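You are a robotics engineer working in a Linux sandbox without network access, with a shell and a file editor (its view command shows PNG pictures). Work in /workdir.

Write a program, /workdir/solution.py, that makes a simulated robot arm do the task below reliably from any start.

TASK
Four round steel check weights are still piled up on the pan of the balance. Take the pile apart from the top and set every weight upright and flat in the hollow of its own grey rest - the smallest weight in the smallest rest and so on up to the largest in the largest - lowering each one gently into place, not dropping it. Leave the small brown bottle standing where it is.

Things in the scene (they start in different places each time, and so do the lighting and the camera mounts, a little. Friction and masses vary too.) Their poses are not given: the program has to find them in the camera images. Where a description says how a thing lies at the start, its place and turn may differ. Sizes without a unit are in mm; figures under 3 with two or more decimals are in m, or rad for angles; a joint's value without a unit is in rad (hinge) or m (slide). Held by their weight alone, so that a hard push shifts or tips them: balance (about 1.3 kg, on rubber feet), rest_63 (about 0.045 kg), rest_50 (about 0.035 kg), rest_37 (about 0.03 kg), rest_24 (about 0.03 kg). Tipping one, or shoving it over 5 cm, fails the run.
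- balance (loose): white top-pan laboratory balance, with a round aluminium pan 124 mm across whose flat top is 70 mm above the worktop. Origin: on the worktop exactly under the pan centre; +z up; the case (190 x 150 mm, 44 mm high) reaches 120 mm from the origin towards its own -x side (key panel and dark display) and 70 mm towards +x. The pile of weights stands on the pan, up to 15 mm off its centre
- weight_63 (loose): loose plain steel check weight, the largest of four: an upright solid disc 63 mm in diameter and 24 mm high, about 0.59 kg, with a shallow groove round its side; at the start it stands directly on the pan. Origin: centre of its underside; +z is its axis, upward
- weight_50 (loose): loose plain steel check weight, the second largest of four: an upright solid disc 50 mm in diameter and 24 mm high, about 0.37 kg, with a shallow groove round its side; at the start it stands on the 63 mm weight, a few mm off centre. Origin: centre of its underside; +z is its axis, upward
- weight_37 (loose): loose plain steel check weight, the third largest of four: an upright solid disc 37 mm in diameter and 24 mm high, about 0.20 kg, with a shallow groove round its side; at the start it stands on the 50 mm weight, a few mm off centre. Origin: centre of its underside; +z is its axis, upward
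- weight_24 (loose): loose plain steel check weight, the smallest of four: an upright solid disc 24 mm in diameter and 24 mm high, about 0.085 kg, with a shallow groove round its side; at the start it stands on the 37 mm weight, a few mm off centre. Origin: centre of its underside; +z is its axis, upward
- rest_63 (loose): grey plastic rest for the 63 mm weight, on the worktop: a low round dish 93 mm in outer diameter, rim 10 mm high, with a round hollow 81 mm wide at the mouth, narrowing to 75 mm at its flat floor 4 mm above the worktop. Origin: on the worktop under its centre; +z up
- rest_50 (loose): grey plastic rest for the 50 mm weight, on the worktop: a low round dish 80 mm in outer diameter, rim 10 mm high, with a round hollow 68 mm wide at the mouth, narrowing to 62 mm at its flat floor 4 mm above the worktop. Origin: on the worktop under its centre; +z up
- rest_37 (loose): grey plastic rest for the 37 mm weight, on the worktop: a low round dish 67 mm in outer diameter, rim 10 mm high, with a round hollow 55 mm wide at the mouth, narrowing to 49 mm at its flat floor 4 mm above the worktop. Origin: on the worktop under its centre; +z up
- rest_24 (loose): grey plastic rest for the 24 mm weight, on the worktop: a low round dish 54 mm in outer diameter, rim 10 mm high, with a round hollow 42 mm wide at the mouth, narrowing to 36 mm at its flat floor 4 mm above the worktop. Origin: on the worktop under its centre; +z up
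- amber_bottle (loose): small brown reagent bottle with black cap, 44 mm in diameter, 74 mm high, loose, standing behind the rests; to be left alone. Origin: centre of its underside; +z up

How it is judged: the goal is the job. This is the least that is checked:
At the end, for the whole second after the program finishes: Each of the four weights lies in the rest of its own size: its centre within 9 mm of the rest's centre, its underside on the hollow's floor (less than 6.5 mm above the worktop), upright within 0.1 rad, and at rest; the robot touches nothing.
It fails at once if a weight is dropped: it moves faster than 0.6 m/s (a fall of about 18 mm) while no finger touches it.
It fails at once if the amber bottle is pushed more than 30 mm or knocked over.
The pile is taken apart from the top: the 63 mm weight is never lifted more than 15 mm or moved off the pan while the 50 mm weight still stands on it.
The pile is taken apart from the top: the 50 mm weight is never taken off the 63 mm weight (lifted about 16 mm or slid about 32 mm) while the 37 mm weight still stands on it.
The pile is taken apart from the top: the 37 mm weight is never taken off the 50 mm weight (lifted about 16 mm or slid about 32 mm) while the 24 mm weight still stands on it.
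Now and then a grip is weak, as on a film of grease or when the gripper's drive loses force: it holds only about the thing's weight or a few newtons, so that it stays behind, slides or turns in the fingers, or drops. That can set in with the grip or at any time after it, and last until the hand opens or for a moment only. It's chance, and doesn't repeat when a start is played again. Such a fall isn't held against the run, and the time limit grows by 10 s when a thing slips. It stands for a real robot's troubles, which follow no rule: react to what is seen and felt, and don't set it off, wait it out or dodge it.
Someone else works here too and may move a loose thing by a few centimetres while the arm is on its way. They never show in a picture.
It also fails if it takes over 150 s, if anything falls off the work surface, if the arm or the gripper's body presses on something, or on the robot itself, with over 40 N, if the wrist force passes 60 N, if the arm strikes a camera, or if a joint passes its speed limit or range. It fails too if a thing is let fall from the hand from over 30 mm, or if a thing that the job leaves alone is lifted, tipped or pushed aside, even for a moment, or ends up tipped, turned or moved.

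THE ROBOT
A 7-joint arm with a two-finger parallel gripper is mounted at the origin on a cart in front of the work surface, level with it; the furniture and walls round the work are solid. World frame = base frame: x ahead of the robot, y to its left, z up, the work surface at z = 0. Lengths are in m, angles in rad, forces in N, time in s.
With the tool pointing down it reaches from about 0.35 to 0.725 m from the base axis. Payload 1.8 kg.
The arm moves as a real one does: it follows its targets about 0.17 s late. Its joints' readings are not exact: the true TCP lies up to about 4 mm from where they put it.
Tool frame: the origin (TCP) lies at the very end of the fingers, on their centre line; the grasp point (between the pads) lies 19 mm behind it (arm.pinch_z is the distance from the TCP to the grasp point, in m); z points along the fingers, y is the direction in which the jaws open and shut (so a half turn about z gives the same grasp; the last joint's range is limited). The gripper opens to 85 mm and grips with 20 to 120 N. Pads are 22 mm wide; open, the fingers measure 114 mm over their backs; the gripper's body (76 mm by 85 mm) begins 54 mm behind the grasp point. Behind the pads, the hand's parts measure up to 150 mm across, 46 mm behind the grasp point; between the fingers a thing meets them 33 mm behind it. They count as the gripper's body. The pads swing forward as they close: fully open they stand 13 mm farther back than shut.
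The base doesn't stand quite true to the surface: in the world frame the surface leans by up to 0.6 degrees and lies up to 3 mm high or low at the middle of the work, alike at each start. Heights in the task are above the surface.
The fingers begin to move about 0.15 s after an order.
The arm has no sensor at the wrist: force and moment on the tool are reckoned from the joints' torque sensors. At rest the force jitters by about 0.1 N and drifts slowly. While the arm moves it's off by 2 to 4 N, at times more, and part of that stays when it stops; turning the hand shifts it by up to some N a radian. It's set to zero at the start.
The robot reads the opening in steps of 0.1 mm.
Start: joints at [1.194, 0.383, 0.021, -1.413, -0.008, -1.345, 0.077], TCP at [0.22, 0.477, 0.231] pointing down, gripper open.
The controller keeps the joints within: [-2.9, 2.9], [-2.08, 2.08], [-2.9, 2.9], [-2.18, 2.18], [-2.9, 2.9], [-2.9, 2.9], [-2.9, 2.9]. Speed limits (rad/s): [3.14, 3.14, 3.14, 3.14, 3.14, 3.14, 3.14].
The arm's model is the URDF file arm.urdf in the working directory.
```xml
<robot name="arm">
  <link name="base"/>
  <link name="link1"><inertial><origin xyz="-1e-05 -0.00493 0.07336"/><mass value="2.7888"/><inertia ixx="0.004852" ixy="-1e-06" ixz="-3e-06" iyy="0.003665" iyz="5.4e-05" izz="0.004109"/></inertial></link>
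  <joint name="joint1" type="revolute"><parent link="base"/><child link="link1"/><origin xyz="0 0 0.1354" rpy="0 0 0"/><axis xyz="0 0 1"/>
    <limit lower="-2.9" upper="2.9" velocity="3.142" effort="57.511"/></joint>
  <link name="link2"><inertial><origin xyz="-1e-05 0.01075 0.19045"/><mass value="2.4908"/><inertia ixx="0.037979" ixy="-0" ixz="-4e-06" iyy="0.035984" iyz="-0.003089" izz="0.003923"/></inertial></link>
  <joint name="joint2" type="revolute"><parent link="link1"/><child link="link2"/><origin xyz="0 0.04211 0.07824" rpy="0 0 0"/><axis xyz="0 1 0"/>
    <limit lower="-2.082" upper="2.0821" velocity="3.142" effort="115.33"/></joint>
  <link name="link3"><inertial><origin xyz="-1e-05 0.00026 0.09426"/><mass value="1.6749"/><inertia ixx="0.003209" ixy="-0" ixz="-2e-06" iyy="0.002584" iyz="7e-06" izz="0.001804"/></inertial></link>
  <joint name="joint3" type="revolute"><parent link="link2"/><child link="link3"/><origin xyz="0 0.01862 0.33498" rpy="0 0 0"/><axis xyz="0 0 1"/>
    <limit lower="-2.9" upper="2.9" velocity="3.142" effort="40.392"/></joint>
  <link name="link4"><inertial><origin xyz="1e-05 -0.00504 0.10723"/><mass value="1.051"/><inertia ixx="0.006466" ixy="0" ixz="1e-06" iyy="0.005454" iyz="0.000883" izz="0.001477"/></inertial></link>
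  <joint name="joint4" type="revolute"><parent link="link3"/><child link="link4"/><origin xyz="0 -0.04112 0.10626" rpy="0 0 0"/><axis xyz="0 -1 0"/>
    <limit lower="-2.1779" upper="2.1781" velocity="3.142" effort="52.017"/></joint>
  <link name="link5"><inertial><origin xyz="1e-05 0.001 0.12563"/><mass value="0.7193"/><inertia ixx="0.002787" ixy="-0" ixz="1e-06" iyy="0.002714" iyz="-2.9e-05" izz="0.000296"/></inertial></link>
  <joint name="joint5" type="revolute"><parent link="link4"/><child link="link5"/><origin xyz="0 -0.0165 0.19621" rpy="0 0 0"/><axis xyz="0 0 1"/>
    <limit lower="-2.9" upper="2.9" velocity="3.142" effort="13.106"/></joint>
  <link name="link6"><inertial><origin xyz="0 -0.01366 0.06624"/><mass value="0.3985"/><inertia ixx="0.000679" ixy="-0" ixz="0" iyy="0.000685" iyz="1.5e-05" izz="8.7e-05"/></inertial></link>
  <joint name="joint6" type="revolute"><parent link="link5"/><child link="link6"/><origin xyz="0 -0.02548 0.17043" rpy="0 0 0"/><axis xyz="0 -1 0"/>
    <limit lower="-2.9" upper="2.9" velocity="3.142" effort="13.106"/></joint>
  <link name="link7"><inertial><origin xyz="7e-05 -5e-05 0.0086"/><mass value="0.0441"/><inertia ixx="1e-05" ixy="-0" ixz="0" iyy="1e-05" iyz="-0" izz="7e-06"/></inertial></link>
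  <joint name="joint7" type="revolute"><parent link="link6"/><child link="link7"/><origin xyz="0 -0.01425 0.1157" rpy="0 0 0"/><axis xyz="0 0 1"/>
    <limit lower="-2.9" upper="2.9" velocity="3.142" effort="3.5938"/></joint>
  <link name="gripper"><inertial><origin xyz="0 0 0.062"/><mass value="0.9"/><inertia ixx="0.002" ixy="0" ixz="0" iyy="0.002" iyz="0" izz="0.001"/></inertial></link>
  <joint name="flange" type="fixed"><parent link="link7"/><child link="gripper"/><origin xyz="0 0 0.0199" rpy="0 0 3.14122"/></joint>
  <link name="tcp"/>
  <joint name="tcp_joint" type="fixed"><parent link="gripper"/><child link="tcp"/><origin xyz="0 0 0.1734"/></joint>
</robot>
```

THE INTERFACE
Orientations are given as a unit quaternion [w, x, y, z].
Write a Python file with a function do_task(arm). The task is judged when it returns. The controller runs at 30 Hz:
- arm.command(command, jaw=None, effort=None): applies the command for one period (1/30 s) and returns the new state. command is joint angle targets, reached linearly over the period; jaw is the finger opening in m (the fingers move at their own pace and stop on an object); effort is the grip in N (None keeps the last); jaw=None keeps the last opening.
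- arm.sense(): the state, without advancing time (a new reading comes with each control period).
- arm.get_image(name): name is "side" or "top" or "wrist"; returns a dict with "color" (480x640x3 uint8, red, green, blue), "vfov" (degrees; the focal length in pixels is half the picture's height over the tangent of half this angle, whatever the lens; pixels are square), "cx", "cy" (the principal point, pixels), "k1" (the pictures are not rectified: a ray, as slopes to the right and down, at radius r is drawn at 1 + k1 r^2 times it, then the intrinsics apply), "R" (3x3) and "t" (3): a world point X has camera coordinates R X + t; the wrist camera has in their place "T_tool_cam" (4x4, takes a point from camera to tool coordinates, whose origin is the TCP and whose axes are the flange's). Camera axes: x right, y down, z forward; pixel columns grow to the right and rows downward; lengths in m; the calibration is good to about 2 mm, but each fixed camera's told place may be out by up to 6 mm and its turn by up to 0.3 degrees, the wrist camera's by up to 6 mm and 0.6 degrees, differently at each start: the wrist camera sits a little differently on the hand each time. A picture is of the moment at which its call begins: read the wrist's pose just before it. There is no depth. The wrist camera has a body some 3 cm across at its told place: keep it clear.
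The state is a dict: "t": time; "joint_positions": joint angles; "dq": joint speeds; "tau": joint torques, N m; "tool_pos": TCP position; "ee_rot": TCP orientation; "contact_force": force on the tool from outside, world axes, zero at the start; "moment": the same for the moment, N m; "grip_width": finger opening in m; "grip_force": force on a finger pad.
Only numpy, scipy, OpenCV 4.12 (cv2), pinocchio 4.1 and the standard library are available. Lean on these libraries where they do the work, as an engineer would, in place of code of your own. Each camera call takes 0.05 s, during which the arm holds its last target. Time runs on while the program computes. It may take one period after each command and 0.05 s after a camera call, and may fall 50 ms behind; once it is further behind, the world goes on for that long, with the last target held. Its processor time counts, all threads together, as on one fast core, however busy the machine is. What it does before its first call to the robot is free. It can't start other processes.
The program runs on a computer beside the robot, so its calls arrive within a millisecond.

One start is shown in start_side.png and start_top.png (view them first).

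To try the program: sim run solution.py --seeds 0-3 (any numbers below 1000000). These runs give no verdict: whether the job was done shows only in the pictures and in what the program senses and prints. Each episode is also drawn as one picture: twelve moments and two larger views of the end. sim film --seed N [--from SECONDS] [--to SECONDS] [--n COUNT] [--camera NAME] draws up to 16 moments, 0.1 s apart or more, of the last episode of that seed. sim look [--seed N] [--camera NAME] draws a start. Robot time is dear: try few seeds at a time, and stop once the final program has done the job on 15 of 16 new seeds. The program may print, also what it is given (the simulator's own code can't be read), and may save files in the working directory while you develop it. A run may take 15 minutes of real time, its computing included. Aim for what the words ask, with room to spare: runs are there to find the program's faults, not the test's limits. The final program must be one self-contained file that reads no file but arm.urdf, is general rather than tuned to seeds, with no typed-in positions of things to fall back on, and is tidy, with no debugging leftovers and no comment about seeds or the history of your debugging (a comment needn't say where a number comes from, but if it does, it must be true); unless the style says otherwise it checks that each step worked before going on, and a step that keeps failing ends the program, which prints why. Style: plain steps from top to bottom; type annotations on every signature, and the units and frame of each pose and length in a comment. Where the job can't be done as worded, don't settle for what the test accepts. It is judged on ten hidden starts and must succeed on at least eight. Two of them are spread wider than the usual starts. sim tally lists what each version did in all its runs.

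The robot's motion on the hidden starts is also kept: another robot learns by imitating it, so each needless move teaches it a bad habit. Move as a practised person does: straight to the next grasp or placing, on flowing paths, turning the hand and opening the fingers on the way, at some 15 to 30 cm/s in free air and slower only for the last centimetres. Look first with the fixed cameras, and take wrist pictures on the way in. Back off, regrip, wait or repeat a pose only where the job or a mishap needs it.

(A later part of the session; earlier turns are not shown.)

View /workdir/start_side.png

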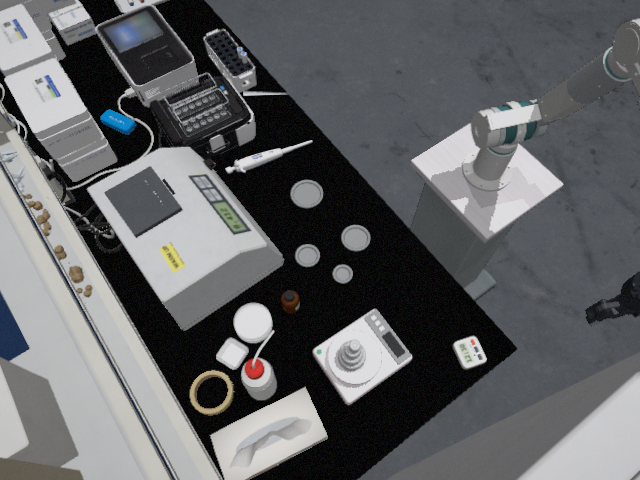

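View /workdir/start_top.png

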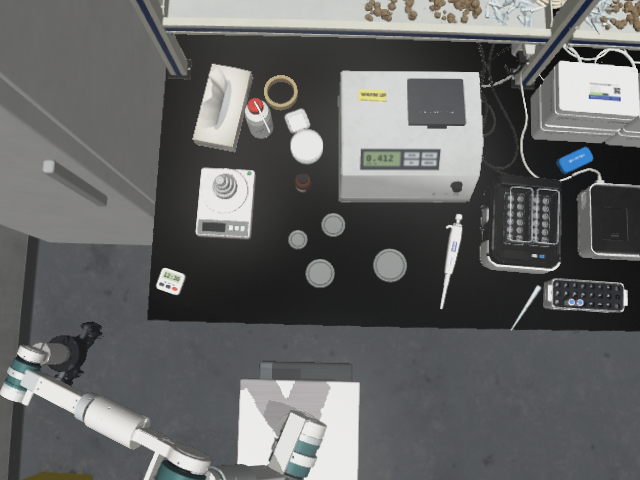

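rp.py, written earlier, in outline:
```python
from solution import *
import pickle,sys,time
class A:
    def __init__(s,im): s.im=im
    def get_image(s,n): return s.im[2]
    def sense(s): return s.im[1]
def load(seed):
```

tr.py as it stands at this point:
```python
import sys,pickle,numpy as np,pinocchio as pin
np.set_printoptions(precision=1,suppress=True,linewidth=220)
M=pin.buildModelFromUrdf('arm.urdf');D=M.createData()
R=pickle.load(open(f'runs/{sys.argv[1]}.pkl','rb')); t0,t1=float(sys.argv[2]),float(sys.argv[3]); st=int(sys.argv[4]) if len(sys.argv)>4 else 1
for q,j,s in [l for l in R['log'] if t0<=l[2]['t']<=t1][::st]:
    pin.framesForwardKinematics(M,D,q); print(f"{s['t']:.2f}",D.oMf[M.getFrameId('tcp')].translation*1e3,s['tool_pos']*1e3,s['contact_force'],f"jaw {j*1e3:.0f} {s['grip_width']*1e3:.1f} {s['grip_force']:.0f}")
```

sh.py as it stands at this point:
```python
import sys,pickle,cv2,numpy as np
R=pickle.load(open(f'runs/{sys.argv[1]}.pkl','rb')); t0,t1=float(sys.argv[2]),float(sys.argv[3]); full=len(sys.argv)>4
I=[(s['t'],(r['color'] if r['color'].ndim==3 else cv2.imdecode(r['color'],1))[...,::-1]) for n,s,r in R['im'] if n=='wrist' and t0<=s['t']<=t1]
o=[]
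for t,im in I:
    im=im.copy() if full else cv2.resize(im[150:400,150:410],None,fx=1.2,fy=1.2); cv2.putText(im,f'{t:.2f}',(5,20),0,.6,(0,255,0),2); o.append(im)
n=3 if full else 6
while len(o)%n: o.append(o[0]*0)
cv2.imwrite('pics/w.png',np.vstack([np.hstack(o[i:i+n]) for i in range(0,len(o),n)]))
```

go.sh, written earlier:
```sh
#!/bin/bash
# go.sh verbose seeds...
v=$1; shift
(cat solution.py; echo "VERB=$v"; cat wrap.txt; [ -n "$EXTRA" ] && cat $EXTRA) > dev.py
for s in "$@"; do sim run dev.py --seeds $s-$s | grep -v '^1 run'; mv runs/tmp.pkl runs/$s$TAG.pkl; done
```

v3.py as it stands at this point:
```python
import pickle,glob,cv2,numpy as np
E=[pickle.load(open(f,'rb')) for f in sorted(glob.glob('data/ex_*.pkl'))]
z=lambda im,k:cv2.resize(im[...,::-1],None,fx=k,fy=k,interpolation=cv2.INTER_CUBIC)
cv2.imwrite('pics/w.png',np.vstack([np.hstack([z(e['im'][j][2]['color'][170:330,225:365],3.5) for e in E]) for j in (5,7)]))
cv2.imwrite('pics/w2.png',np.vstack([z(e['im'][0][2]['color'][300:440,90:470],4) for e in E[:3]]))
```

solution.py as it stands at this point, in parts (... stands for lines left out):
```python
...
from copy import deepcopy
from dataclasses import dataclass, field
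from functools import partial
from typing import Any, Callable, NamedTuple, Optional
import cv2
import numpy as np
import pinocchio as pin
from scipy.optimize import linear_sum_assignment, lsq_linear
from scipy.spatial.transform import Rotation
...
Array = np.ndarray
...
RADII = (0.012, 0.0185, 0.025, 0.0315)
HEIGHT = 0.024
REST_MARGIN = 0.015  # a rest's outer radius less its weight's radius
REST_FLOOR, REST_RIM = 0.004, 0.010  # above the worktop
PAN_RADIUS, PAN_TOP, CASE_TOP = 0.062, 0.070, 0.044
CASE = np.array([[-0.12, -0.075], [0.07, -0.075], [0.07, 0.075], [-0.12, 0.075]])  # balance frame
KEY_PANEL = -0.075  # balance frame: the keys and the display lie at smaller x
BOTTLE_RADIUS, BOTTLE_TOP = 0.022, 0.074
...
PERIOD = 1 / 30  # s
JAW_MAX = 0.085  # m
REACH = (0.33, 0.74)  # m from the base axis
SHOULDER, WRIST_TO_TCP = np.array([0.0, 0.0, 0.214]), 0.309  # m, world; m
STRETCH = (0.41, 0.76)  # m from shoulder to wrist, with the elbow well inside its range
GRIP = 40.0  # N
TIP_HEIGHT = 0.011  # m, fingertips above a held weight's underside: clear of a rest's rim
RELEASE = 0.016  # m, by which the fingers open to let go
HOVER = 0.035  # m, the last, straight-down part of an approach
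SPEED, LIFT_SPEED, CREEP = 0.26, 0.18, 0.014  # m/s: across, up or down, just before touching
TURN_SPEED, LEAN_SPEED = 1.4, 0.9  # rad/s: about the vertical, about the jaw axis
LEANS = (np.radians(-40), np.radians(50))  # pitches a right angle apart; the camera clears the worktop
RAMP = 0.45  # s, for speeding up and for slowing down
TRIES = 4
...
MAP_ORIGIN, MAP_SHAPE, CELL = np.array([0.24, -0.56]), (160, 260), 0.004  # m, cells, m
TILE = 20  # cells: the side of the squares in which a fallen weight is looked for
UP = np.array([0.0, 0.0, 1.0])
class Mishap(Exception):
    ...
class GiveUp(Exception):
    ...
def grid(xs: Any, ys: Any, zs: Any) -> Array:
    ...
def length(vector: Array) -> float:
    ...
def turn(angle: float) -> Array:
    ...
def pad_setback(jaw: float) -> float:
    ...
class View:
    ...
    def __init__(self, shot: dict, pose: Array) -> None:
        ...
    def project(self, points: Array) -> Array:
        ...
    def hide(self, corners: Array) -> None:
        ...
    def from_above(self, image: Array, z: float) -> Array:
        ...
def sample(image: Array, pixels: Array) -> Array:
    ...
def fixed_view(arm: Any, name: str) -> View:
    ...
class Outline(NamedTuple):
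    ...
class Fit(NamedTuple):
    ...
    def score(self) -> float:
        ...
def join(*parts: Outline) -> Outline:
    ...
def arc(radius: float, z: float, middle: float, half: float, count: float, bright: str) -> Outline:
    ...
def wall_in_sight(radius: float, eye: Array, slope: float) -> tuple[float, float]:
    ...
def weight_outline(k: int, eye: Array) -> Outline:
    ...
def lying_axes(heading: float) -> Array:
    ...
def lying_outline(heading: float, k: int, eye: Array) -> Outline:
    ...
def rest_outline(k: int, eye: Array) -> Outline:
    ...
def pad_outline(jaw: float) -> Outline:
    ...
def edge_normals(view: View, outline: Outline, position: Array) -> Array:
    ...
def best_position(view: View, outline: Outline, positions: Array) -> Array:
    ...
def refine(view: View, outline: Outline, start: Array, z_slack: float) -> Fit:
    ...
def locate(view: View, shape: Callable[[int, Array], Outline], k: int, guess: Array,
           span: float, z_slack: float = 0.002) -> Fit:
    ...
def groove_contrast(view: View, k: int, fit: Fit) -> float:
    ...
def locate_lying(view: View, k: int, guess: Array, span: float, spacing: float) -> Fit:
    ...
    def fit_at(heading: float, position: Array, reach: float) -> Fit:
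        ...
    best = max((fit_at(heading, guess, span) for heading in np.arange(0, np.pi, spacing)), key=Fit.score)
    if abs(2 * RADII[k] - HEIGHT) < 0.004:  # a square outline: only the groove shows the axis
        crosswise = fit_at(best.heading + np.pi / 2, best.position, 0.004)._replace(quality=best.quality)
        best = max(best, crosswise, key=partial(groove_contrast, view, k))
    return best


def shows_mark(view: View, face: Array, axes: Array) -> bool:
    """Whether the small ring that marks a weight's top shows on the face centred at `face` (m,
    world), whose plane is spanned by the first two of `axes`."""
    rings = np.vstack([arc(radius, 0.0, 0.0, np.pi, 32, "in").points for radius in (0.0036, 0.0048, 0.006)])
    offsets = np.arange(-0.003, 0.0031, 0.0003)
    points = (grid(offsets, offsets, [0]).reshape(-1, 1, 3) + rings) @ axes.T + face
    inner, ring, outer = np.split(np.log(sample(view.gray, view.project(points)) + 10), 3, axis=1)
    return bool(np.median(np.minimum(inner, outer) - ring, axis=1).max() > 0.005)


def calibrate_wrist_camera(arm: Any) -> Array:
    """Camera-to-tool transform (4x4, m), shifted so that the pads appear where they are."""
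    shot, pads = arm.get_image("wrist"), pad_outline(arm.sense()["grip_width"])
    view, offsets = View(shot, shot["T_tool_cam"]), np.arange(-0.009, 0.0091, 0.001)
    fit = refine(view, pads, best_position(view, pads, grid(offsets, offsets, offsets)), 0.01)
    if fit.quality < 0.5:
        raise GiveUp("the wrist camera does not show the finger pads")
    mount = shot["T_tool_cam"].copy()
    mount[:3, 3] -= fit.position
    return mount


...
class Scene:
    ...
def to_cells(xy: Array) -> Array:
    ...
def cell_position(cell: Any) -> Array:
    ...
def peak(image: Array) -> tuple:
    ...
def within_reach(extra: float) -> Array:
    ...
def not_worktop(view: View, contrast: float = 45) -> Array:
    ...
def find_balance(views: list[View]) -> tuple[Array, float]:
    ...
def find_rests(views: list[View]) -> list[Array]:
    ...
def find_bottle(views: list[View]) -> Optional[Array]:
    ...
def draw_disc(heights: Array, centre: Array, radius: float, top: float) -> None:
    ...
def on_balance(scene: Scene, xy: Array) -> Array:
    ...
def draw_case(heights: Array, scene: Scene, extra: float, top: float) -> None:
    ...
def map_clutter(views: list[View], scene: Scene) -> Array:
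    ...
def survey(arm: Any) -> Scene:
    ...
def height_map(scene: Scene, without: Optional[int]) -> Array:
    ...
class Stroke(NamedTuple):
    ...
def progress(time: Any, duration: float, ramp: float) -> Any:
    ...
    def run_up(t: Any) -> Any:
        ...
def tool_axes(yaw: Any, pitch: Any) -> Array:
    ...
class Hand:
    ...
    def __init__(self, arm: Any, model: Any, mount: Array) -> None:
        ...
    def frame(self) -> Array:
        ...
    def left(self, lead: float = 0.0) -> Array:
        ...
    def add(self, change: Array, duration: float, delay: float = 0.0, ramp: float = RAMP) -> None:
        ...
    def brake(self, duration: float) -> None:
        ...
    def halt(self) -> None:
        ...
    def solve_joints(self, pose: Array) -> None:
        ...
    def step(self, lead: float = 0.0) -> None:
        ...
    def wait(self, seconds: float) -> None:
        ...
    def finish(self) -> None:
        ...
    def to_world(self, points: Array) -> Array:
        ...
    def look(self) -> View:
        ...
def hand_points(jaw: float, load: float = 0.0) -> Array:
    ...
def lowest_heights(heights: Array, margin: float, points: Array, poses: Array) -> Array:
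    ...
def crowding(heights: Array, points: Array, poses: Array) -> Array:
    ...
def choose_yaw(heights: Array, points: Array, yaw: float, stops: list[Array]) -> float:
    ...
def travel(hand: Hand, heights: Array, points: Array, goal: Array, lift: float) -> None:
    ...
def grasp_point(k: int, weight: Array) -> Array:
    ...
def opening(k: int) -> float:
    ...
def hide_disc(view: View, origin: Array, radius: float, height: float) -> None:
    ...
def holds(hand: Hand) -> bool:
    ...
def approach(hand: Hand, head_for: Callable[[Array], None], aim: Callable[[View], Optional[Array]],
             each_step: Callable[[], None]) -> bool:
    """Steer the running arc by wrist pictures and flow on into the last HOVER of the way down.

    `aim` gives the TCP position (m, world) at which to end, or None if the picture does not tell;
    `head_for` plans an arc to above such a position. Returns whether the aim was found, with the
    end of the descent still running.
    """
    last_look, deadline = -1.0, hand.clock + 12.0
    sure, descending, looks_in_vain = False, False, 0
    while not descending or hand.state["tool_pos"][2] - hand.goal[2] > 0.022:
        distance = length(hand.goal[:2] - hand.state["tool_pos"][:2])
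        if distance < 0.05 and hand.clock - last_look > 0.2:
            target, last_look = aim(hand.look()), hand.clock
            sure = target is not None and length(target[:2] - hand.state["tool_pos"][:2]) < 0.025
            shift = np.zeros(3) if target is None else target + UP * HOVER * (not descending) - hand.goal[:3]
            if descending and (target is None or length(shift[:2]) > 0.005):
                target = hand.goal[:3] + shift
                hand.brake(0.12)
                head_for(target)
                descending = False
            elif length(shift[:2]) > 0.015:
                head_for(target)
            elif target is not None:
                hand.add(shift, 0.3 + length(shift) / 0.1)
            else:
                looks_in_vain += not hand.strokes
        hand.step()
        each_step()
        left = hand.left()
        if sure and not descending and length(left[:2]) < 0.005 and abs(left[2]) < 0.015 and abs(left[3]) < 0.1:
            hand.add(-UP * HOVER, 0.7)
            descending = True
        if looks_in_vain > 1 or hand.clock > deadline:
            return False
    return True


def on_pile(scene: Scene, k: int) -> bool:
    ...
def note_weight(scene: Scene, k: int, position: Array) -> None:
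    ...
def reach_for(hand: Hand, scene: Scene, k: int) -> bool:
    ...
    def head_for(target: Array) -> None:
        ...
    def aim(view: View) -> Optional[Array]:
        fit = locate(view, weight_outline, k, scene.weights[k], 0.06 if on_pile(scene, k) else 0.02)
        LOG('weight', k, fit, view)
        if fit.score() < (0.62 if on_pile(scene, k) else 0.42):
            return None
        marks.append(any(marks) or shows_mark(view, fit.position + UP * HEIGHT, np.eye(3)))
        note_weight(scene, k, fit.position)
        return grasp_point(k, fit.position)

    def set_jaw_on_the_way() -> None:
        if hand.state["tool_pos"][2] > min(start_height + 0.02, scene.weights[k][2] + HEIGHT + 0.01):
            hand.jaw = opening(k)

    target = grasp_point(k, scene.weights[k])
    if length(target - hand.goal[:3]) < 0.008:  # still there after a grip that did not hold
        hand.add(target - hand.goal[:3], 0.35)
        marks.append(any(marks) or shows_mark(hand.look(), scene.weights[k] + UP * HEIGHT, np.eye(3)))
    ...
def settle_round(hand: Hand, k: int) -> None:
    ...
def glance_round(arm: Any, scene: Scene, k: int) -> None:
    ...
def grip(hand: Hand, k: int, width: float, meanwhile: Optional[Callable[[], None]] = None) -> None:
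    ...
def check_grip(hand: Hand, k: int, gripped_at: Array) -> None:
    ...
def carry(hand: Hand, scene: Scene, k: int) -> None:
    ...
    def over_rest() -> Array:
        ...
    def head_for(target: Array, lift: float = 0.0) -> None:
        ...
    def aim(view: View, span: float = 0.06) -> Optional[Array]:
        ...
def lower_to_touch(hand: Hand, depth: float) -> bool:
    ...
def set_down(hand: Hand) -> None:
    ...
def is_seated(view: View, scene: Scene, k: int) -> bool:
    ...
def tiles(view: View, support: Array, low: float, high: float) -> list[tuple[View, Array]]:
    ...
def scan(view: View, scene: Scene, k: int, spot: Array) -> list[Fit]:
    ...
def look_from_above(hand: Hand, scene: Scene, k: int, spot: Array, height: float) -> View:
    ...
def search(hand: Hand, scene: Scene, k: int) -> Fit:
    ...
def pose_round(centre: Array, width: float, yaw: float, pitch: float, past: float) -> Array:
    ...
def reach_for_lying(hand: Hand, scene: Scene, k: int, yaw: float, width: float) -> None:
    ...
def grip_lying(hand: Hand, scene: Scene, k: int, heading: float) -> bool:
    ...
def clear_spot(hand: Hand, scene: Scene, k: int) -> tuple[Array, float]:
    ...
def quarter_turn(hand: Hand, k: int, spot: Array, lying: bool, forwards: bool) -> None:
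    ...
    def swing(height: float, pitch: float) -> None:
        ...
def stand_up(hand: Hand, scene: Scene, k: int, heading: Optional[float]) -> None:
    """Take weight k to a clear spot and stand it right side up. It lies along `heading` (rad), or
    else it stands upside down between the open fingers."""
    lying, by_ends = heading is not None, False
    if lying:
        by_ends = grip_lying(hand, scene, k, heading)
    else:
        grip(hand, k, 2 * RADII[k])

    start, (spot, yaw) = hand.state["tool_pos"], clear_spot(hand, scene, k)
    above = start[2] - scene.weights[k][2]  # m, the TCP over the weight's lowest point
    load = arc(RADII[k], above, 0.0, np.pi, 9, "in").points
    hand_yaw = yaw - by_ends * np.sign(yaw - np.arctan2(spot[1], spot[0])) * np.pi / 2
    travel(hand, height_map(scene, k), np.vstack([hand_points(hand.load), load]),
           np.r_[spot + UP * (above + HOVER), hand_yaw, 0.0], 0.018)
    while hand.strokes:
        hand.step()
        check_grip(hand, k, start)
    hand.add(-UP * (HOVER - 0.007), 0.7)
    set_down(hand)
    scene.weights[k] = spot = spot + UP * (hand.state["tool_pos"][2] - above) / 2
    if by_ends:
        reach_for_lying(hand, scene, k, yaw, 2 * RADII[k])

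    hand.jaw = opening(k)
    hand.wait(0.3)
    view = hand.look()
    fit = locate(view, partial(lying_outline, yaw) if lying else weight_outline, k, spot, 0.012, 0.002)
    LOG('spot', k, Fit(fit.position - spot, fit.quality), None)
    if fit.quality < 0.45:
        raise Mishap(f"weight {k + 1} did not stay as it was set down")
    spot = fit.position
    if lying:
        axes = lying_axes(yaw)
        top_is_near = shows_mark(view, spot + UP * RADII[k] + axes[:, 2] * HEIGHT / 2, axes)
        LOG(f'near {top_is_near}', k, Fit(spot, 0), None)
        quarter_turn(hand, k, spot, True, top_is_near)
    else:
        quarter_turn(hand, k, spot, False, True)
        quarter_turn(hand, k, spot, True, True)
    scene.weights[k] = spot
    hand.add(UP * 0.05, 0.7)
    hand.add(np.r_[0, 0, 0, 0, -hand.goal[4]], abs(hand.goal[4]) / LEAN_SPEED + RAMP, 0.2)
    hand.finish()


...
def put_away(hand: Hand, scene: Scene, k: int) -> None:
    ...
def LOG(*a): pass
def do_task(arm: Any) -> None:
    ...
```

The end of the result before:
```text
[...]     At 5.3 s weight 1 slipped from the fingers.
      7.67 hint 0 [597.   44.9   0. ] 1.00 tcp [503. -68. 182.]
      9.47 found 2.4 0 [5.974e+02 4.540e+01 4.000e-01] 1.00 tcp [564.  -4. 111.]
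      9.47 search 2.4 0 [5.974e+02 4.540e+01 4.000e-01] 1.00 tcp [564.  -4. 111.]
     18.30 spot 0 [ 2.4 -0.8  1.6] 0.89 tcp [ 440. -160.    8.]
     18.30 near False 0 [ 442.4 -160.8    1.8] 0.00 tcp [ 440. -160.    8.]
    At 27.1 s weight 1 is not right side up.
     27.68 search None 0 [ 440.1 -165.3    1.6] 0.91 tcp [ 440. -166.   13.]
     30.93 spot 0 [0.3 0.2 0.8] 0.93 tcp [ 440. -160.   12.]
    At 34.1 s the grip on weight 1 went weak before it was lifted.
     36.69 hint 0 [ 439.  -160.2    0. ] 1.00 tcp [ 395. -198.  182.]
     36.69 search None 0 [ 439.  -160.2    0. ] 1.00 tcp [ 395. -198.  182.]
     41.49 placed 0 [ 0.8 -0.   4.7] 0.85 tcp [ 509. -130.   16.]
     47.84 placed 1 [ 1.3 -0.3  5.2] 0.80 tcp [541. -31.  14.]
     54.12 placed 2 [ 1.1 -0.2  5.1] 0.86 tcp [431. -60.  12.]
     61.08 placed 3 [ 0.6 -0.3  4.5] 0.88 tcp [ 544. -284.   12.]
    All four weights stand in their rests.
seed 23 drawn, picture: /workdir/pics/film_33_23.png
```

```bash
cd /workdir; cat > t14.py <<'E'
from rp import *
def mark(view,face,axes):
    rings = np.vstack([arc(radius, 0.0, 0.0, np.pi, 32, "in").points for radius in (0.0036, 0.0048, 0.006)])
    offsets = np.arange(-0.003, 0.0031, 0.0003)
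    points = (grid(offsets, offsets, [0]).reshape(-1, 1, 3) + rings) @ axes.T + face
    inner, ring, outer = np.split(np.log(sample(view.gray, view.project(points)) + 10), 3, axis=1)
    return np.median(np.minimum(inner, outer) - ring, axis=1).max()*100
if __name__=='__main__':
  R,look=load(sys.argv[1]); o=[]
  for tag,k,t,fit,i in R['ev']:
    if tag in('weight','spot','placed') and k==int(sys.argv[2]) and t>float(sys.argv[3]):
        h,v=look(i); p=fit[0] if tag=='weight' else h.to_world(np.array([0,0,.011])); u=v.project(p+UP*.02).astype(int); 
        im=cv2.resize(v.color[u[1]-60:u[1]+60,u[0]-60:u[0]+60,::-1],None,fx=2.5,fy=2.5,interpolation=cv2.INTER_CUBIC); im=cv2.normalize(im,None,0,255,cv2.NORM_MINMAX)
        cv2.putText(im,f'{t:.1f} {tag} {mark(v,p+UP*HEIGHT,np.eye(3)):.1f}',(5,20),0,.6,(0,255,0),2); o.append(im)
  while len(o)%6: o.append(o[0]*0)
  cv2.imwrite('pics/w.png',np.vstack([np.hstack(o[i:i+6]) for i in range(0,len(o),6)]))
E
python3 t14.py 23i 0 10; python3 tr.py 23i 32.6 34.2 2
```

View /workdir/pics/w.png

```text
32.61 [ 439.5 -160.7   17.6] [ 438.5 -162.2   19.2] [-3.4 -1.9 -2.8] jaw 50 50.1 0
32.67 [ 439.5 -160.7   16.6] [ 438.7 -162.1   18.9] [-2.7 -2.  -2.1] jaw 50 50.1 0
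32.74 [ 439.5 -160.7   15.7] [ 438.1 -161.2   17.8] [-2.2 -1.7 -4. ] jaw 50 50.1 0
32.81 [ 439.5 -160.7   14.8] [ 439.  -161.9   17.3] [-2.6 -2.4 -2.6] jaw 50 50.1 0
32.88 [ 439.5 -160.7   13.8] [ 439.1 -161.5   16.2] [-2.7 -2.6 -2.5] jaw 50 50.1 0
32.94 [ 439.5 -160.7   12.9] [ 439.3 -160.8   15.1] [-3.  -2.5 -2.5] jaw 50 50.1 0
33.01 [ 439.5 -160.7   12.1] [ 439.8 -161.1   14.4] [-2.4 -2.8 -2.5] jaw 50 50.1 0
33.08 [ 439.5 -160.7   11.8] [ 439.9 -160.7   13.4] [-1.5 -2.4 -2.6] jaw 50 50.1 0
33.14 [ 439.5 -160.7   11.8] [ 440.  -160.5   12.6] [-1.5 -2.9 -2.7] jaw 0 50.1 0
33.21 [ 439.5 -160.7   11.8] [ 440.2 -160.7   12.3] [-1.4 -2.6 -2.8] jaw 0 50.1 0
33.27 [ 439.5 -160.7   11.8] [ 440.2 -160.5   12.1] [-1.2 -2.4 -2.4] jaw 0 48.6 0
33.34 [ 439.5 -160.7   11.8] [ 440.3 -160.5   12. ] [-1.  -2.4 -2.6] jaw 0 39.2 0
33.41 [ 439.5 -160.7   11.8] [ 440.3 -160.5   12. ] [-1.1 -2.3 -2.6] jaw 0 29.2 0
33.48 [ 439.5 -160.7   11.8] [ 440.5 -160.7   12.1] [-1.1 -2.8 -2.9] jaw 0 22.0 40
33.54 [ 439.5 -160.7   11.9] [ 440.4 -160.8   12.1] [-1.2 -2.3 -1.9] jaw 0 22.0 40
33.61 [ 439.5 -160.7   12.8] [ 440.4 -160.8   12.1] [-1.2 -2.2 -1.8] jaw 0 22.0 40
33.67 [ 439.5 -160.7   14.7] [ 440.4 -160.8   12.1] [-1.5 -2.8 -2.4] jaw 0 22.3 34
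33.74 [ 439.5 -160.7   17.6] [ 440.4 -160.7   12. ] [-0.9 -2.3 -2.9] jaw 0 23.1 16
33.81 [ 439.5 -160.7   16.1] [ 439.7 -160.4   12.2] [-0.7 -2.4 -4.5] jaw 0 23.1 14
33.88 [ 439.5 -160.7   12. ] [ 439.  -159.9   13.4] [-1.1 -1.3 -4. ] jaw 0 23.1 14
33.94 [ 439.5 -160.7   12. ] [ 439.7 -161.1   13.8] [-0.2 -2.8 -4.3] jaw 0 23.1 14
34.01 [ 439.5 -160.7   12. ] [ 438.5 -160.2   12.9] [-0.7 -2.6 -4. ] jaw 0 23.1 14
34.08 [ 439.5 -160.7   12. ] [ 439.2 -160.3   12.9] [-1.  -2.6 -2.8] jaw 0 23.1 14
34.14 [ 439.5 -160.7   12. ] [ 439.4 -160.6   12.8] [-1.  -2.7 -3.2] jaw 50 23.1 14
```

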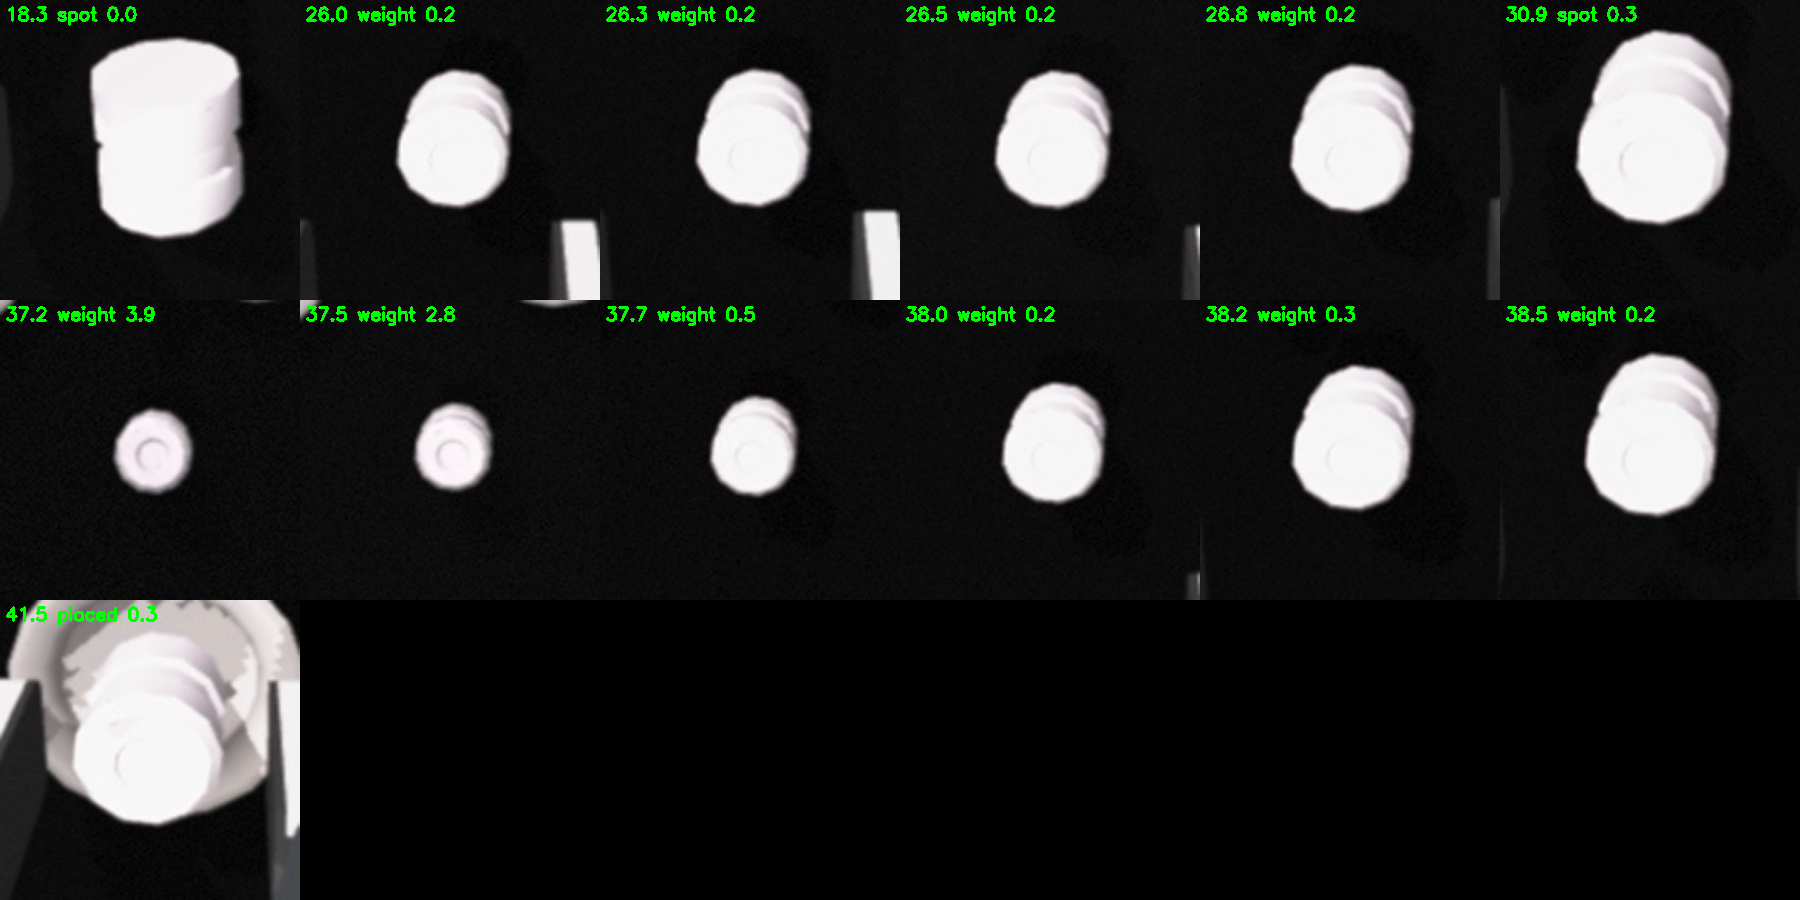

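```bash
cd /workdir; cat > t15.py <<'E'
from rp import *
def stats(view,face):
    rings = np.vstack([arc(radius, 0.0, 0.0, np.pi, 32, "in").points for radius in (0.0036, 0.0048, 0.006)])
    offsets = np.arange(-0.0021, 0.0022, 0.0003)
    points = (grid(offsets, offsets, [0]).reshape(-1, 1, 3) + rings) + face
    a,r,b = np.split(sample(view.gray, view.project(points)), 3, axis=1); d=np.minimum(a,b)-r
    return [np.median(d,axis=1).max(),np.percentile(d,65,axis=1).max(),np.tanh(d/1.).mean(1).max(),(d>.15).mean(1).max()]
pos=[];neg=[];sat=[]
for seed in (22,20,21,23,24,25,5,10,11,1,0,'23i'):
    R,look=load(seed)
    for e in R['ev']:
        k=e[1]
        if e[0] not in('weight','placed') or e[0]=='weight' and e[3][1]<.7: continue
        h,v=look(e[4]); f=locate(v,weight_outline,k,e[3][0] if e[0]=='weight' else h.to_world(np.array([0,0,TIP_HEIGHT-pad_setback(2*RADII[k])])),.008)
        (sat if seed=='23i' and 20<e[2]<42 else pos).append(stats(v,f.position+UP*HEIGHT))
        if k>1: neg+=[stats(v,f.position+UP*HEIGHT+d) for d in([.015,0,0],[0,.015,0],[-.015,0,0],[0,-.015,0])]
np.set_printoptions(precision=2)
print(np.percentile(pos,[2,5,10,25,50],axis=0).T); print(np.percentile(neg,[50,90,97,99,100],axis=0).T); print(np.array(sat).T)
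E
python3 t15.py
```

```text
[[ 0.26  1.56  2.6   4.39 10.04]
 [ 1.1   2.67  3.29  5.7  13.83]
 [ 0.17  0.31  0.34  0.4   0.63]
 [ 0.54  0.63  0.69  0.69  0.81]]
[[-0.12  0.05  0.15  0.24  0.39]
 [ 0.13  0.45  0.74  1.04  1.29]
 [-0.13  0.01  0.06  0.12  0.17]
 [ 0.34  0.47  0.5   0.53  0.59]]
[[ 0.45  0.38  0.55  0.52  7.97  6.52  1.31  0.53  0.69  0.42  0.65]
 [ 1.22  1.58  1.27  1.41 12.08  8.84  1.97  1.33  1.12  1.55  1.55]
 [ 0.44  0.45  0.46  0.46  0.63  0.82  0.62  0.47  0.52  0.47  0.5 ]
 [ 0.59  0.53  0.59  0.59  0.81  0.88  0.84  0.62  0.69  0.53  0.66]]
```

```bash
cd /workdir; python3 - <<'E'
s=open('solution.py').read()
def rep(a,b):
    global s
    assert s.count(a)==1,a
    s=s.replace(a,b)
rep("np.split(np.log(sample(view.gray, view.project(points)) + 10), 3, axis=1)","np.split(sample(view.gray, view.project(points)), 3, axis=1)")
rep("np.median(np.minimum(inner, outer) - ring, axis=1).max() > 0.005","np.tanh(np.minimum(inner, outer) - ring).mean(1).max() > 0.26")
rep("np.arange(-0.003, 0.0031, 0.0003)","np.arange(-0.0024, 0.0025, 0.0003)")
open('solution.py','w').write(s)
E
(cat inj.txt; echo "DROP=[.25,0,0,.1]") > i1.txt; EXTRA=i1.txt TAG=i ./go.sh 0 22; (cat inj.txt; echo "DROP=[0,.05,.22,.02]") > i1.txt; EXTRA=i1.txt TAG=i ./go.sh 0 25
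```

```text
seed 22: ran (89.44 s, 3.67 s of it while the program computed)
  peaks (forces smoothed over 0.04 s; joint_speed as a share of its limit): {'wrist_N': 9.49, 'joint_speed': 0.51}
  printed:
    inject 0 5.42 [ 0.548 -0.014  0.056]
    At 5.9 s weight 1 slipped from the fingers.
      8.27 hint 0 [531.  -61.2   4. ] 0.61 tcp [ 500. -103.  182.]
     12.24 found 3.3107963267948968 0 [531.7 -61.2   4.4] 0.62 tcp [ 497. -111.  114.]
     12.24 search 3.3107963267948968 0 [531.7 -61.2   4.4] 0.62 tcp [ 497. -111.  114.]
     17.85 spot 0 [-2.5 -0.3  0.3] 0.34 tcp [ 520. -140.    9.]
    At 17.9 s weight 1 did not stay as it was set down.
     20.42 hint 0 [ 520.5 -137.5    0. ] 0.88 tcp [ 477. -183.  182.]
     21.92 found 2.52 0 [ 5.203e+02 -1.382e+02  4.000e-01] 0.99 tcp [ 477. -180.  110.]
     21.92 search 2.52 0 [ 5.203e+02 -1.382e+02  4.000e-01] 0.99 tcp [ 477. -180.  110.]
     27.96 spot 0 [ 0.1 -1.1  2.8] 0.79 tcp [ 520. -141.    8.]
     27.96 near False 0 [ 520.1 -141.1    2.5] 0.00 tcp [ 520. -141.    8.]
    At 36.9 s weight 1 is not right side up.
     37.46 search None 0 [ 521.8 -142.     3.6] 0.87 tcp [ 522. -143.   16.]
     40.64 spot 0 [-0.   0.1  2. ] 0.90 tcp [ 520. -140.   14.]
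     59.94 placed 0 [-0.1 -0.8  3.6] 0.87 tcp [534. -56.  17.]
     66.39 placed 1 [ 0.3 -0.2  2. ] 0.87 tcp [447. -68.  13.]
     73.61 placed 2 [-1.1 -0.4  6.1] 0.85 tcp [ 562. -316.   14.]
    inject 3 78.49 [0.586 0.141 0.093]
    At 78.9 s weight 4 slipped from the fingers.
     81.31 hint 3 [556.7  74.5   0. ] 0.92 tcp [594.  77. 180.]
     81.31 search None 3 [556.7  74.5   0. ] 0.92 tcp [594.  77. 180.]
     87.22 placed 3 [ 1.  -1.5  4.8] 0.82 tcp [ 446. -219.   10.]
    All four weights stand in their rests.
seed 22 drawn, picture: /workdir/pics/film_34_22.png
seed 25: ran (46.05 s, 1.25 s of it while the program computed)
  peaks (forces smoothed over 0.04 s; joint_speed as a share of its limit): {'wrist_N': 8.79, 'joint_speed': 0.36}
  printed:
      7.44 placed 0 [0.1 0.4 2.7] 0.81 tcp [545.  32.  14.]
    inject 1 10.69 [0.658 0.121 0.167]
    At 11.1 s weight 2 slipped from the fingers.
     12.91 hint 1 [512.1 131.4   0. ] 0.91 tcp [584. -33. 182.]
     12.91 search None 1 [512.1 131.4   0. ] 0.91 tcp [584. -33. 182.]
     20.13 placed 1 [ 0.9 -0.   5.3] 0.84 tcp [ 504. -284.   15.]
    inject 2 25.22 [ 0.53  -0.     0.053]
    At 25.7 s weight 3 slipped from the fingers.
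     26.22 search None 2 [468.2 -52.2   3.8] 0.87 tcp [482. -51.  51.]
     29.40 placed 2 [ 6.9 -0.1  6. ] 0.77 tcp [472. -55.  12.]
    At 29.4 s weight 3 is not seated in its rest.
     29.95 search None 2 [471.3 -55.2   3.1] 0.80 tcp [471. -55.  12.]
     30.15 placed 2 [6.4 0.2 6.5] 0.78 tcp [471. -55.  12.]
     32.30 placed 2 [-0.2 -0.1  4.4] 0.83 tcp [465. -55.  12.]
    inject 3 35.78 [0.66  0.152 0.11 ]
    At 36.2 s weight 4 slipped from the fingers.
     38.17 hint 3 [622.6  75.8   0. ] 1.00 tcp [564.  23. 180.]
     38.17 search None 3 [622.6  75.8   0. ] 1.00 tcp [564.  23. 180.]
     43.87 placed 3 [ 1.1 -0.1  4.6] 0.84 tcp [ 519. -173.   11.]
    All four weights stand in their rests.
seed 25 drawn, picture: /workdir/pics/film_35_25.png
```

```bash
cd /workdir; python3 t14.py 22i 0 10; cp pics/w.png pics/a.png; python3 sh.py 25i 26 33; python3 - <<'E'
import pickle,numpy as np
np.set_printoptions(precision=1,suppress=True)
for e in pickle.load(open('runs/25i.pkl','rb'))['ev']:
    if 26<e[2]<31: print(e[0],round(e[2],2),e[3][0]*1e3,round(e[3][1],2))
E
```

View /workdir/pics/a.png

View /workdir/pics/w.png

```text
search None 26.22 [468.2 -52.2   3.8] 0.87
weight 26.3 [468.2 -52.2   3.8] 0.87
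weight 26.55 [468.2 -52.2   3.7] 0.87
weight 26.8 [468.2 -52.1   3.6] 0.8
weight 27.05 [468.2 -52.2   3.5] 0.79
held 27.7 [-0.2 -0.1  0.6] 0.88
rest 27.7 [470.9 -55.1   0.7] 0.91
held 27.95 [-0.2 -0.1  0.7] 0.86
rest 27.95 [470.9 -55.1   0.4] 0.95
touch 29.37 [ 0.8  0.3 -0.3] 0
placed 29.4 [ 6.9 -0.1  6. ] 0.77
placedrest 29.4 [-6.6 -0.  -3. ] 0.83
search None 29.95 [471.3 -55.2   3.1] 0.8
placed 30.15 [6.4 0.2 6.5] 0.78
placedrest 30.15 [-6.  -0.4 -3.3] 0.97
held 30.6 [ 0.3  0.1 -0.4] 0.75
rest 30.6 [464.8 -55.   -1.1] 0.74
held 30.85 [ 0.2  0.2 -0.1] 0.8
rest 30.85 [464.8 -54.9  -1.3] 0.89
```

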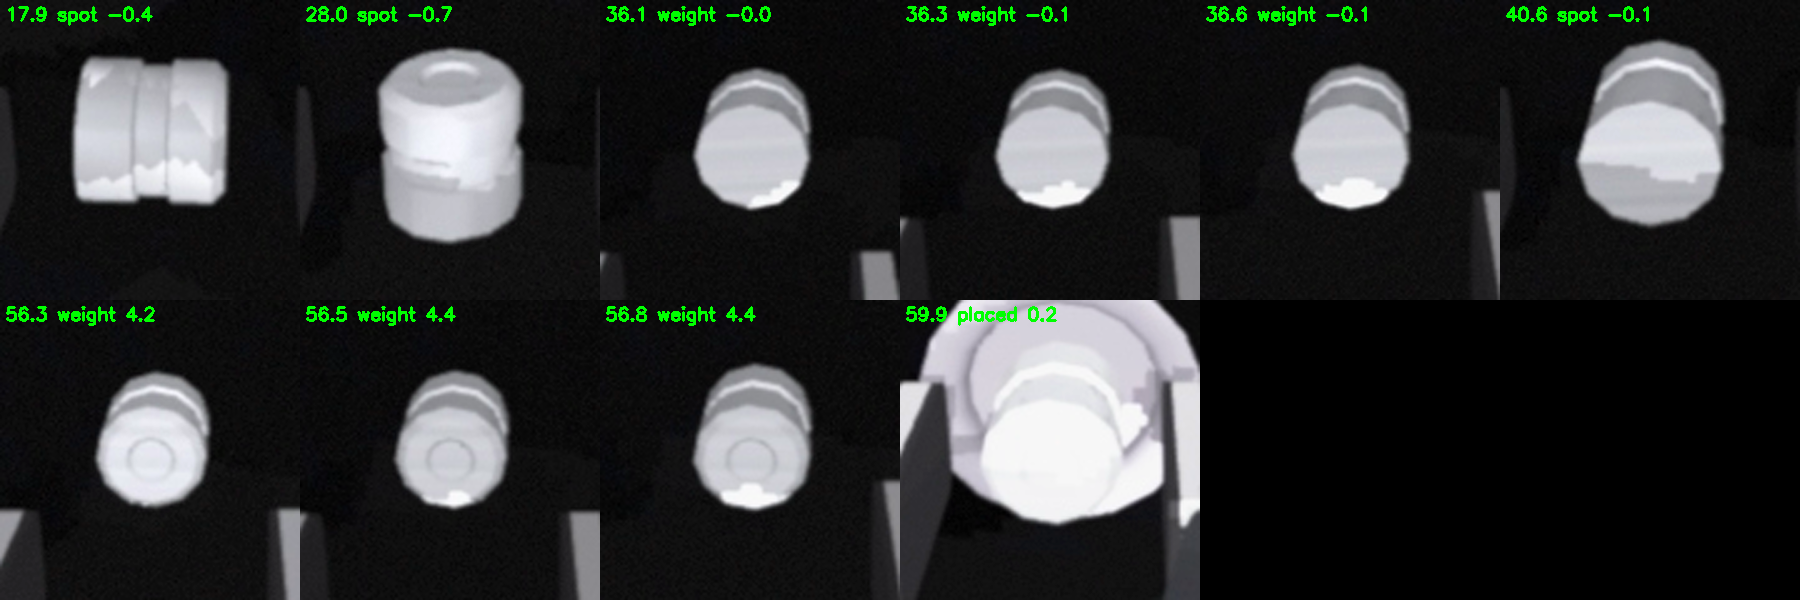

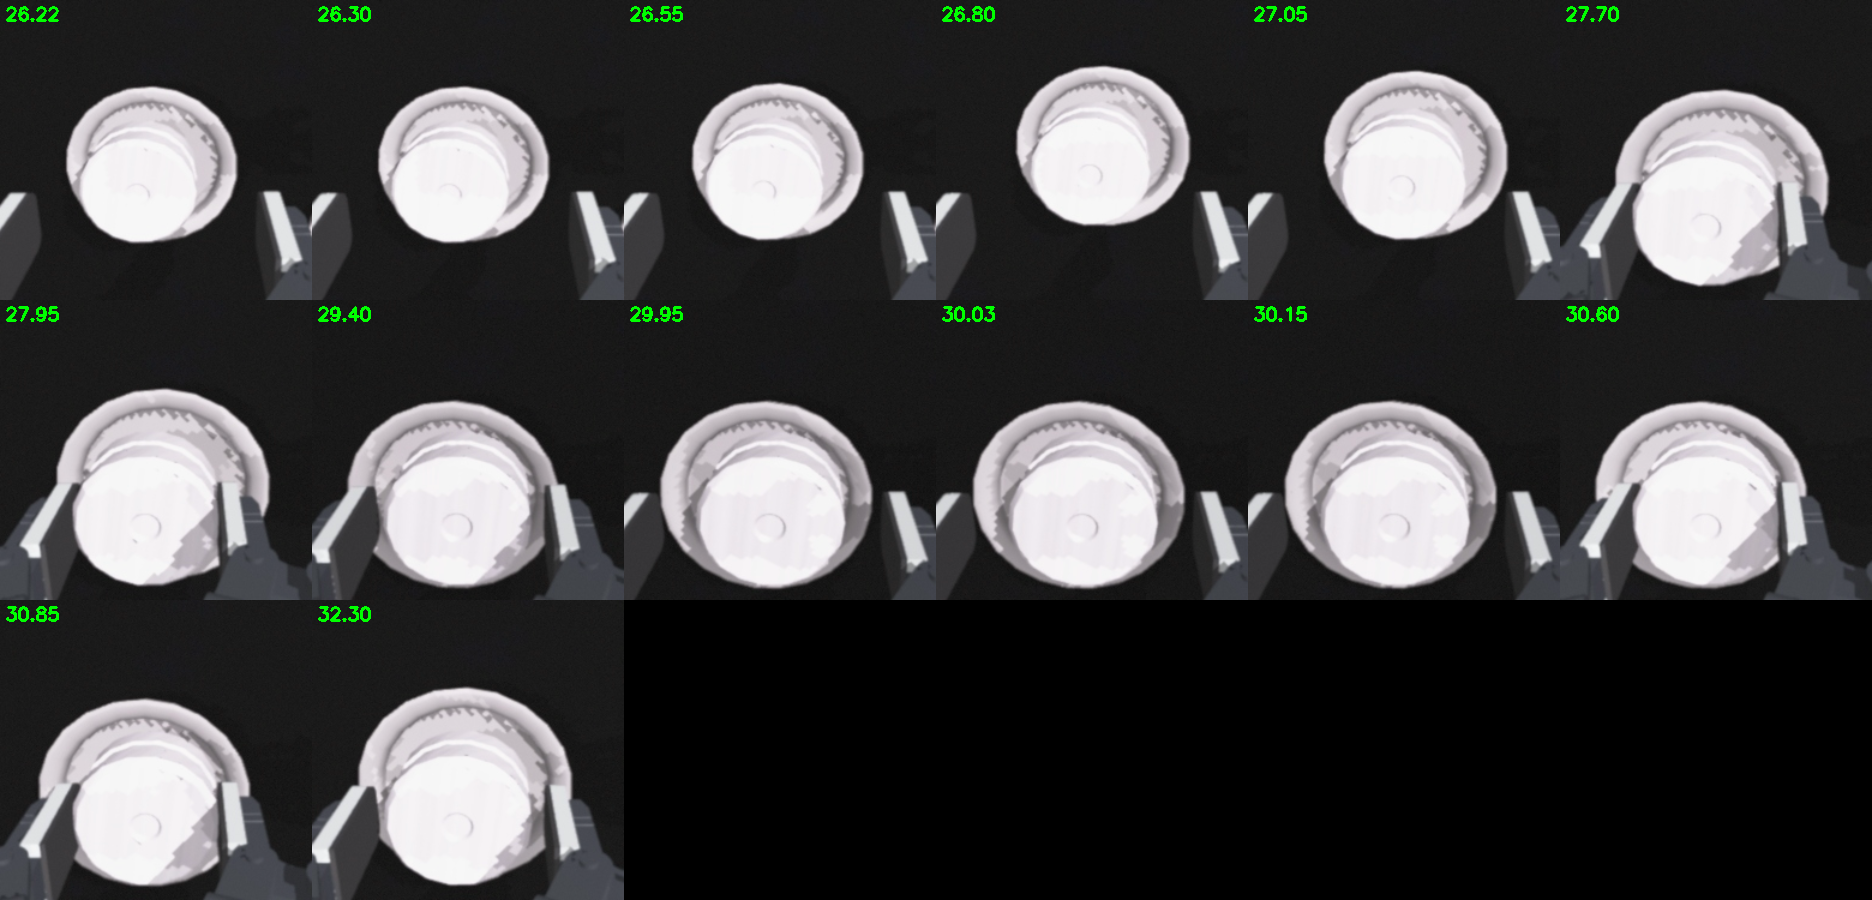

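```bash
cd /workdir; cat > t16.py <<'E'
from rp import *
def st(view,face,axes):
    rings = np.vstack([arc(radius, 0.0, 0.0, np.pi, 32, "in").points for radius in (0.0036, 0.0048, 0.006)])
    offsets = np.arange(-0.0024, 0.0025, 0.0003)
    points = (grid(offsets, offsets, [0]).reshape(-1, 1, 3) + rings) @ axes.T + face
    a,r,b = np.split(sample(view.gray, view.project(points)), 3, axis=1)
    c=np.linalg.norm(sample(view.gradient,view.project((grid(offsets[::4], offsets[::4], [0]).reshape(-1, 1, 3)*0+rings) @ axes.T + face)),axis=-1)
    return np.tanh(np.minimum(a,b)-r).mean(1).max(), np.tanh(r-np.maximum(a,b)).mean(1).max(), np.median(c)
for seed in('22i','23i'):
    R,look=load(seed)
    for e in R['ev']:
        if e[0].startswith('near'):
            h,v=look(e[4]); ax=lying_axes(h.goal[3]); print(seed,e[2],st(v,e[3][0]+UP*.012+ax[:,2]*.012,ax))
E
python3 t16.py
```

```text
22i 27.9583 (np.float32(-0.15835461), np.float32(0.21813539), np.float32(1.8949907))
23i 18.3 (np.float32(-0.0602907), np.float32(-0.05237664), np.float32(0.1805495))
```

```bash
cd /workdir; python3 - <<'E'
s=open('solution.py').read()
def rep(a,b):
    global s
    assert s.count(a)==1,a
    s=s.replace(a,b)
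def between(a,b,new):
    global s
    i,j=s.index(a),s.index(b); s=s[:i]+new+s[j:]
between('def shows_mark(','def calibrate_wrist','''def mark_circles() -> Array:
    """Points (m) inside, on and outside the edge of the small round recess in a weight's top."""
    return np.vstack([arc(radius, 0.0, 0.0, np.pi, 32, "in").points for radius in (0.0036, 0.0048, 0.006)])


def top_is_up(view: View, origin: Array) -> bool:
    """Whether the recess shows, as a dark ring, on the weight that stands at `origin` (m, world)."""
    offsets = np.arange(-0.0024, 0.0025, 0.0003)
    points = grid(offsets, offsets, [HEIGHT]).reshape(-1, 1, 3) + mark_circles() + origin
    inner, ring, outer = np.split(sample(view.gray, view.project(points)), 3, axis=1)
    return bool(np.tanh(np.minimum(inner, outer) - ring).mean(1).max() > 0.26)


def top_is_ahead(view: View, centre: Array, heading: float) -> bool:
    """Whether the recess shows on that end of a lying weight which faces `heading` (rad) from its
    `centre` (m, world)."""
    points = (mark_circles() + UP * HEIGHT / 2) @ lying_axes(heading).T + centre
    return bool(np.median(np.linalg.norm(sample(view.gradient, view.project(points[None])), axis=-1)) > 0.9)


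''')
rep("shows_mark(view, fit.position + UP * HEIGHT, np.eye(3))","top_is_up(view, fit.position)")
rep("shows_mark(hand.look(), scene.weights[k] + UP * HEIGHT, np.eye(3))","top_is_up(hand.look(), scene.weights[k])")
rep('''        axes = lying_axes(yaw)
        top_is_near = shows_mark(view, spot + UP * RADII[k] + axes[:, 2] * HEIGHT / 2, axes)
''','''        top_is_near = top_is_ahead(view, spot + UP * RADII[k], yaw)
''')
rep('''        if distance < 0.05 and hand.clock''','''        aloft = descending or hand.state["tool_pos"][2] > hand.goal[2] - 0.01
        if distance < 0.05 and aloft and hand.clock''')
open('solution.py','w').write(s)
E
cat > i2.txt <<'E'

_rf=reach_for; _qt=quarter_turn; _seen=set()
def reach_for(hand,scene,k):
    r=_rf(hand,scene,k)
    if k>=2 and k not in _seen: _seen.add(k); print('pretend inverted',k); return False
    return r
def quarter_turn(hand,k,spot,lying,fw):
    _qt(hand,k,spot,lying,fw); print('quarter',k,lying,fw,round(hand.state['t'],1))
    if k==3 and 'x' not in _seen: _seen.add('x'); raise Mishap('pretend')
E
EXTRA=i2.txt TAG=i ./go.sh 0 24
```

```text
seed 24: ran (128.9 s, 5.17 s of it while the program computed)
  peaks (forces smoothed over 0.04 s; joint_speed as a share of its limit): {'wrist_N': 13.02, 'joint_speed': 0.58}; upsets: ['rest_63 was moved 35 mm at 2.5 s']
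  printed:
      7.67 placed 0 [0.6 0.5 3.8] 0.80 tcp [ 420. -237.   14.]
     14.19 placed 1 [1.2 0.7 5.8] 0.83 tcp [ 447. -137.   14.]
    pretend inverted 2
     20.71 spot 2 [0.1 0.3 0.9] 0.94 tcp [ 520. -200.    8.]
    quarter 2 False True 27.0
    quarter 2 True True 34.2
    At 37.1 s weight 3 is not right side up.
     37.71 search None 2 [ 520.5 -200.4    3.9] 0.95 tcp [ 520. -200.   12.]
     40.84 spot 2 [ 0.1 -0.2  2.4] 0.94 tcp [ 520. -200.   12.]
    quarter 2 False True 47.3
    quarter 2 True True 54.9
     61.06 placed 2 [0.6 0.3 5.3] 0.85 tcp [430.   5.  12.]
    pretend inverted 3
     67.31 spot 3 [ 0.3  0.6 -1.2] 0.96 tcp [561. 359.   2.]
    quarter 3 False True 74.2
    At 74.2 s pretend.
     76.78 hint 3 [560.  366.2   0. ] 0.70 tcp [577. 308. 181.]
     80.40 found 2.04 3 [ 5.600e+02  3.668e+02 -5.000e-01] 0.94 tcp [574. 312. 110.]
     80.40 search 2.04 3 [ 5.600e+02  3.668e+02 -5.000e-01] 0.94 tcp [574. 312. 110.]
    At 82.7 s the fingers have no firm hold of weight 4.
     85.18 hint 3 [559.2 366.9   0. ] 0.68 tcp [574. 313. 182.]
     88.97 found 2.04 3 [559.7 366.7  -0.7] 0.95 tcp [572. 312. 111.]
     88.97 search 2.04 3 [559.7 366.7  -0.7] 0.95 tcp [572. 312. 111.]
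     94.30 spot 3 [ 0.7  0.5 -1.6] 0.93 tcp [561. 359.  34.]
     94.30 near True 3 [560.7 360.5  -1.9] 0.00 tcp [561. 359.  34.]
    quarter 3 True True 101.1
    At 104.0 s weight 4 is not right side up.
    104.57 search None 3 [ 5.609e+02  3.647e+02 -4.000e-01] 0.97 tcp [561. 365.   5.]
    108.00 spot 3 [ 0.6  0.2 -0.4] 0.96 tcp [560. 360.   5.]
    At 110.9 s weight 4 slipped from the fingers.
    111.45 search None 3 [551.8 363.2   0.6] 0.83 tcp [560. 361.  43.]
    115.93 spot 3 [ 0.6  0.3 -0.8] 0.96 tcp [561. 360.   7.]
    At 118.8 s weight 4 slipped from the fingers.
    119.38 search None 3 [551.7 363.7   0.6] 0.83 tcp [560. 362.  43.]
    123.87 spot 3 [ 0.6  0.3 -0.8] 0.96 tcp [561. 360.   7.]
    At 126.8 s weight 4 slipped from the fingers.
    127.32 search None 3 [551.9 363.6   0.6] 0.82 tcp [560. 361.  43.]
    Stopped: weight 4 is not in its rest after 6 tries.
seed 24 drawn, picture: /workdir/pics/film_36_24.png
```

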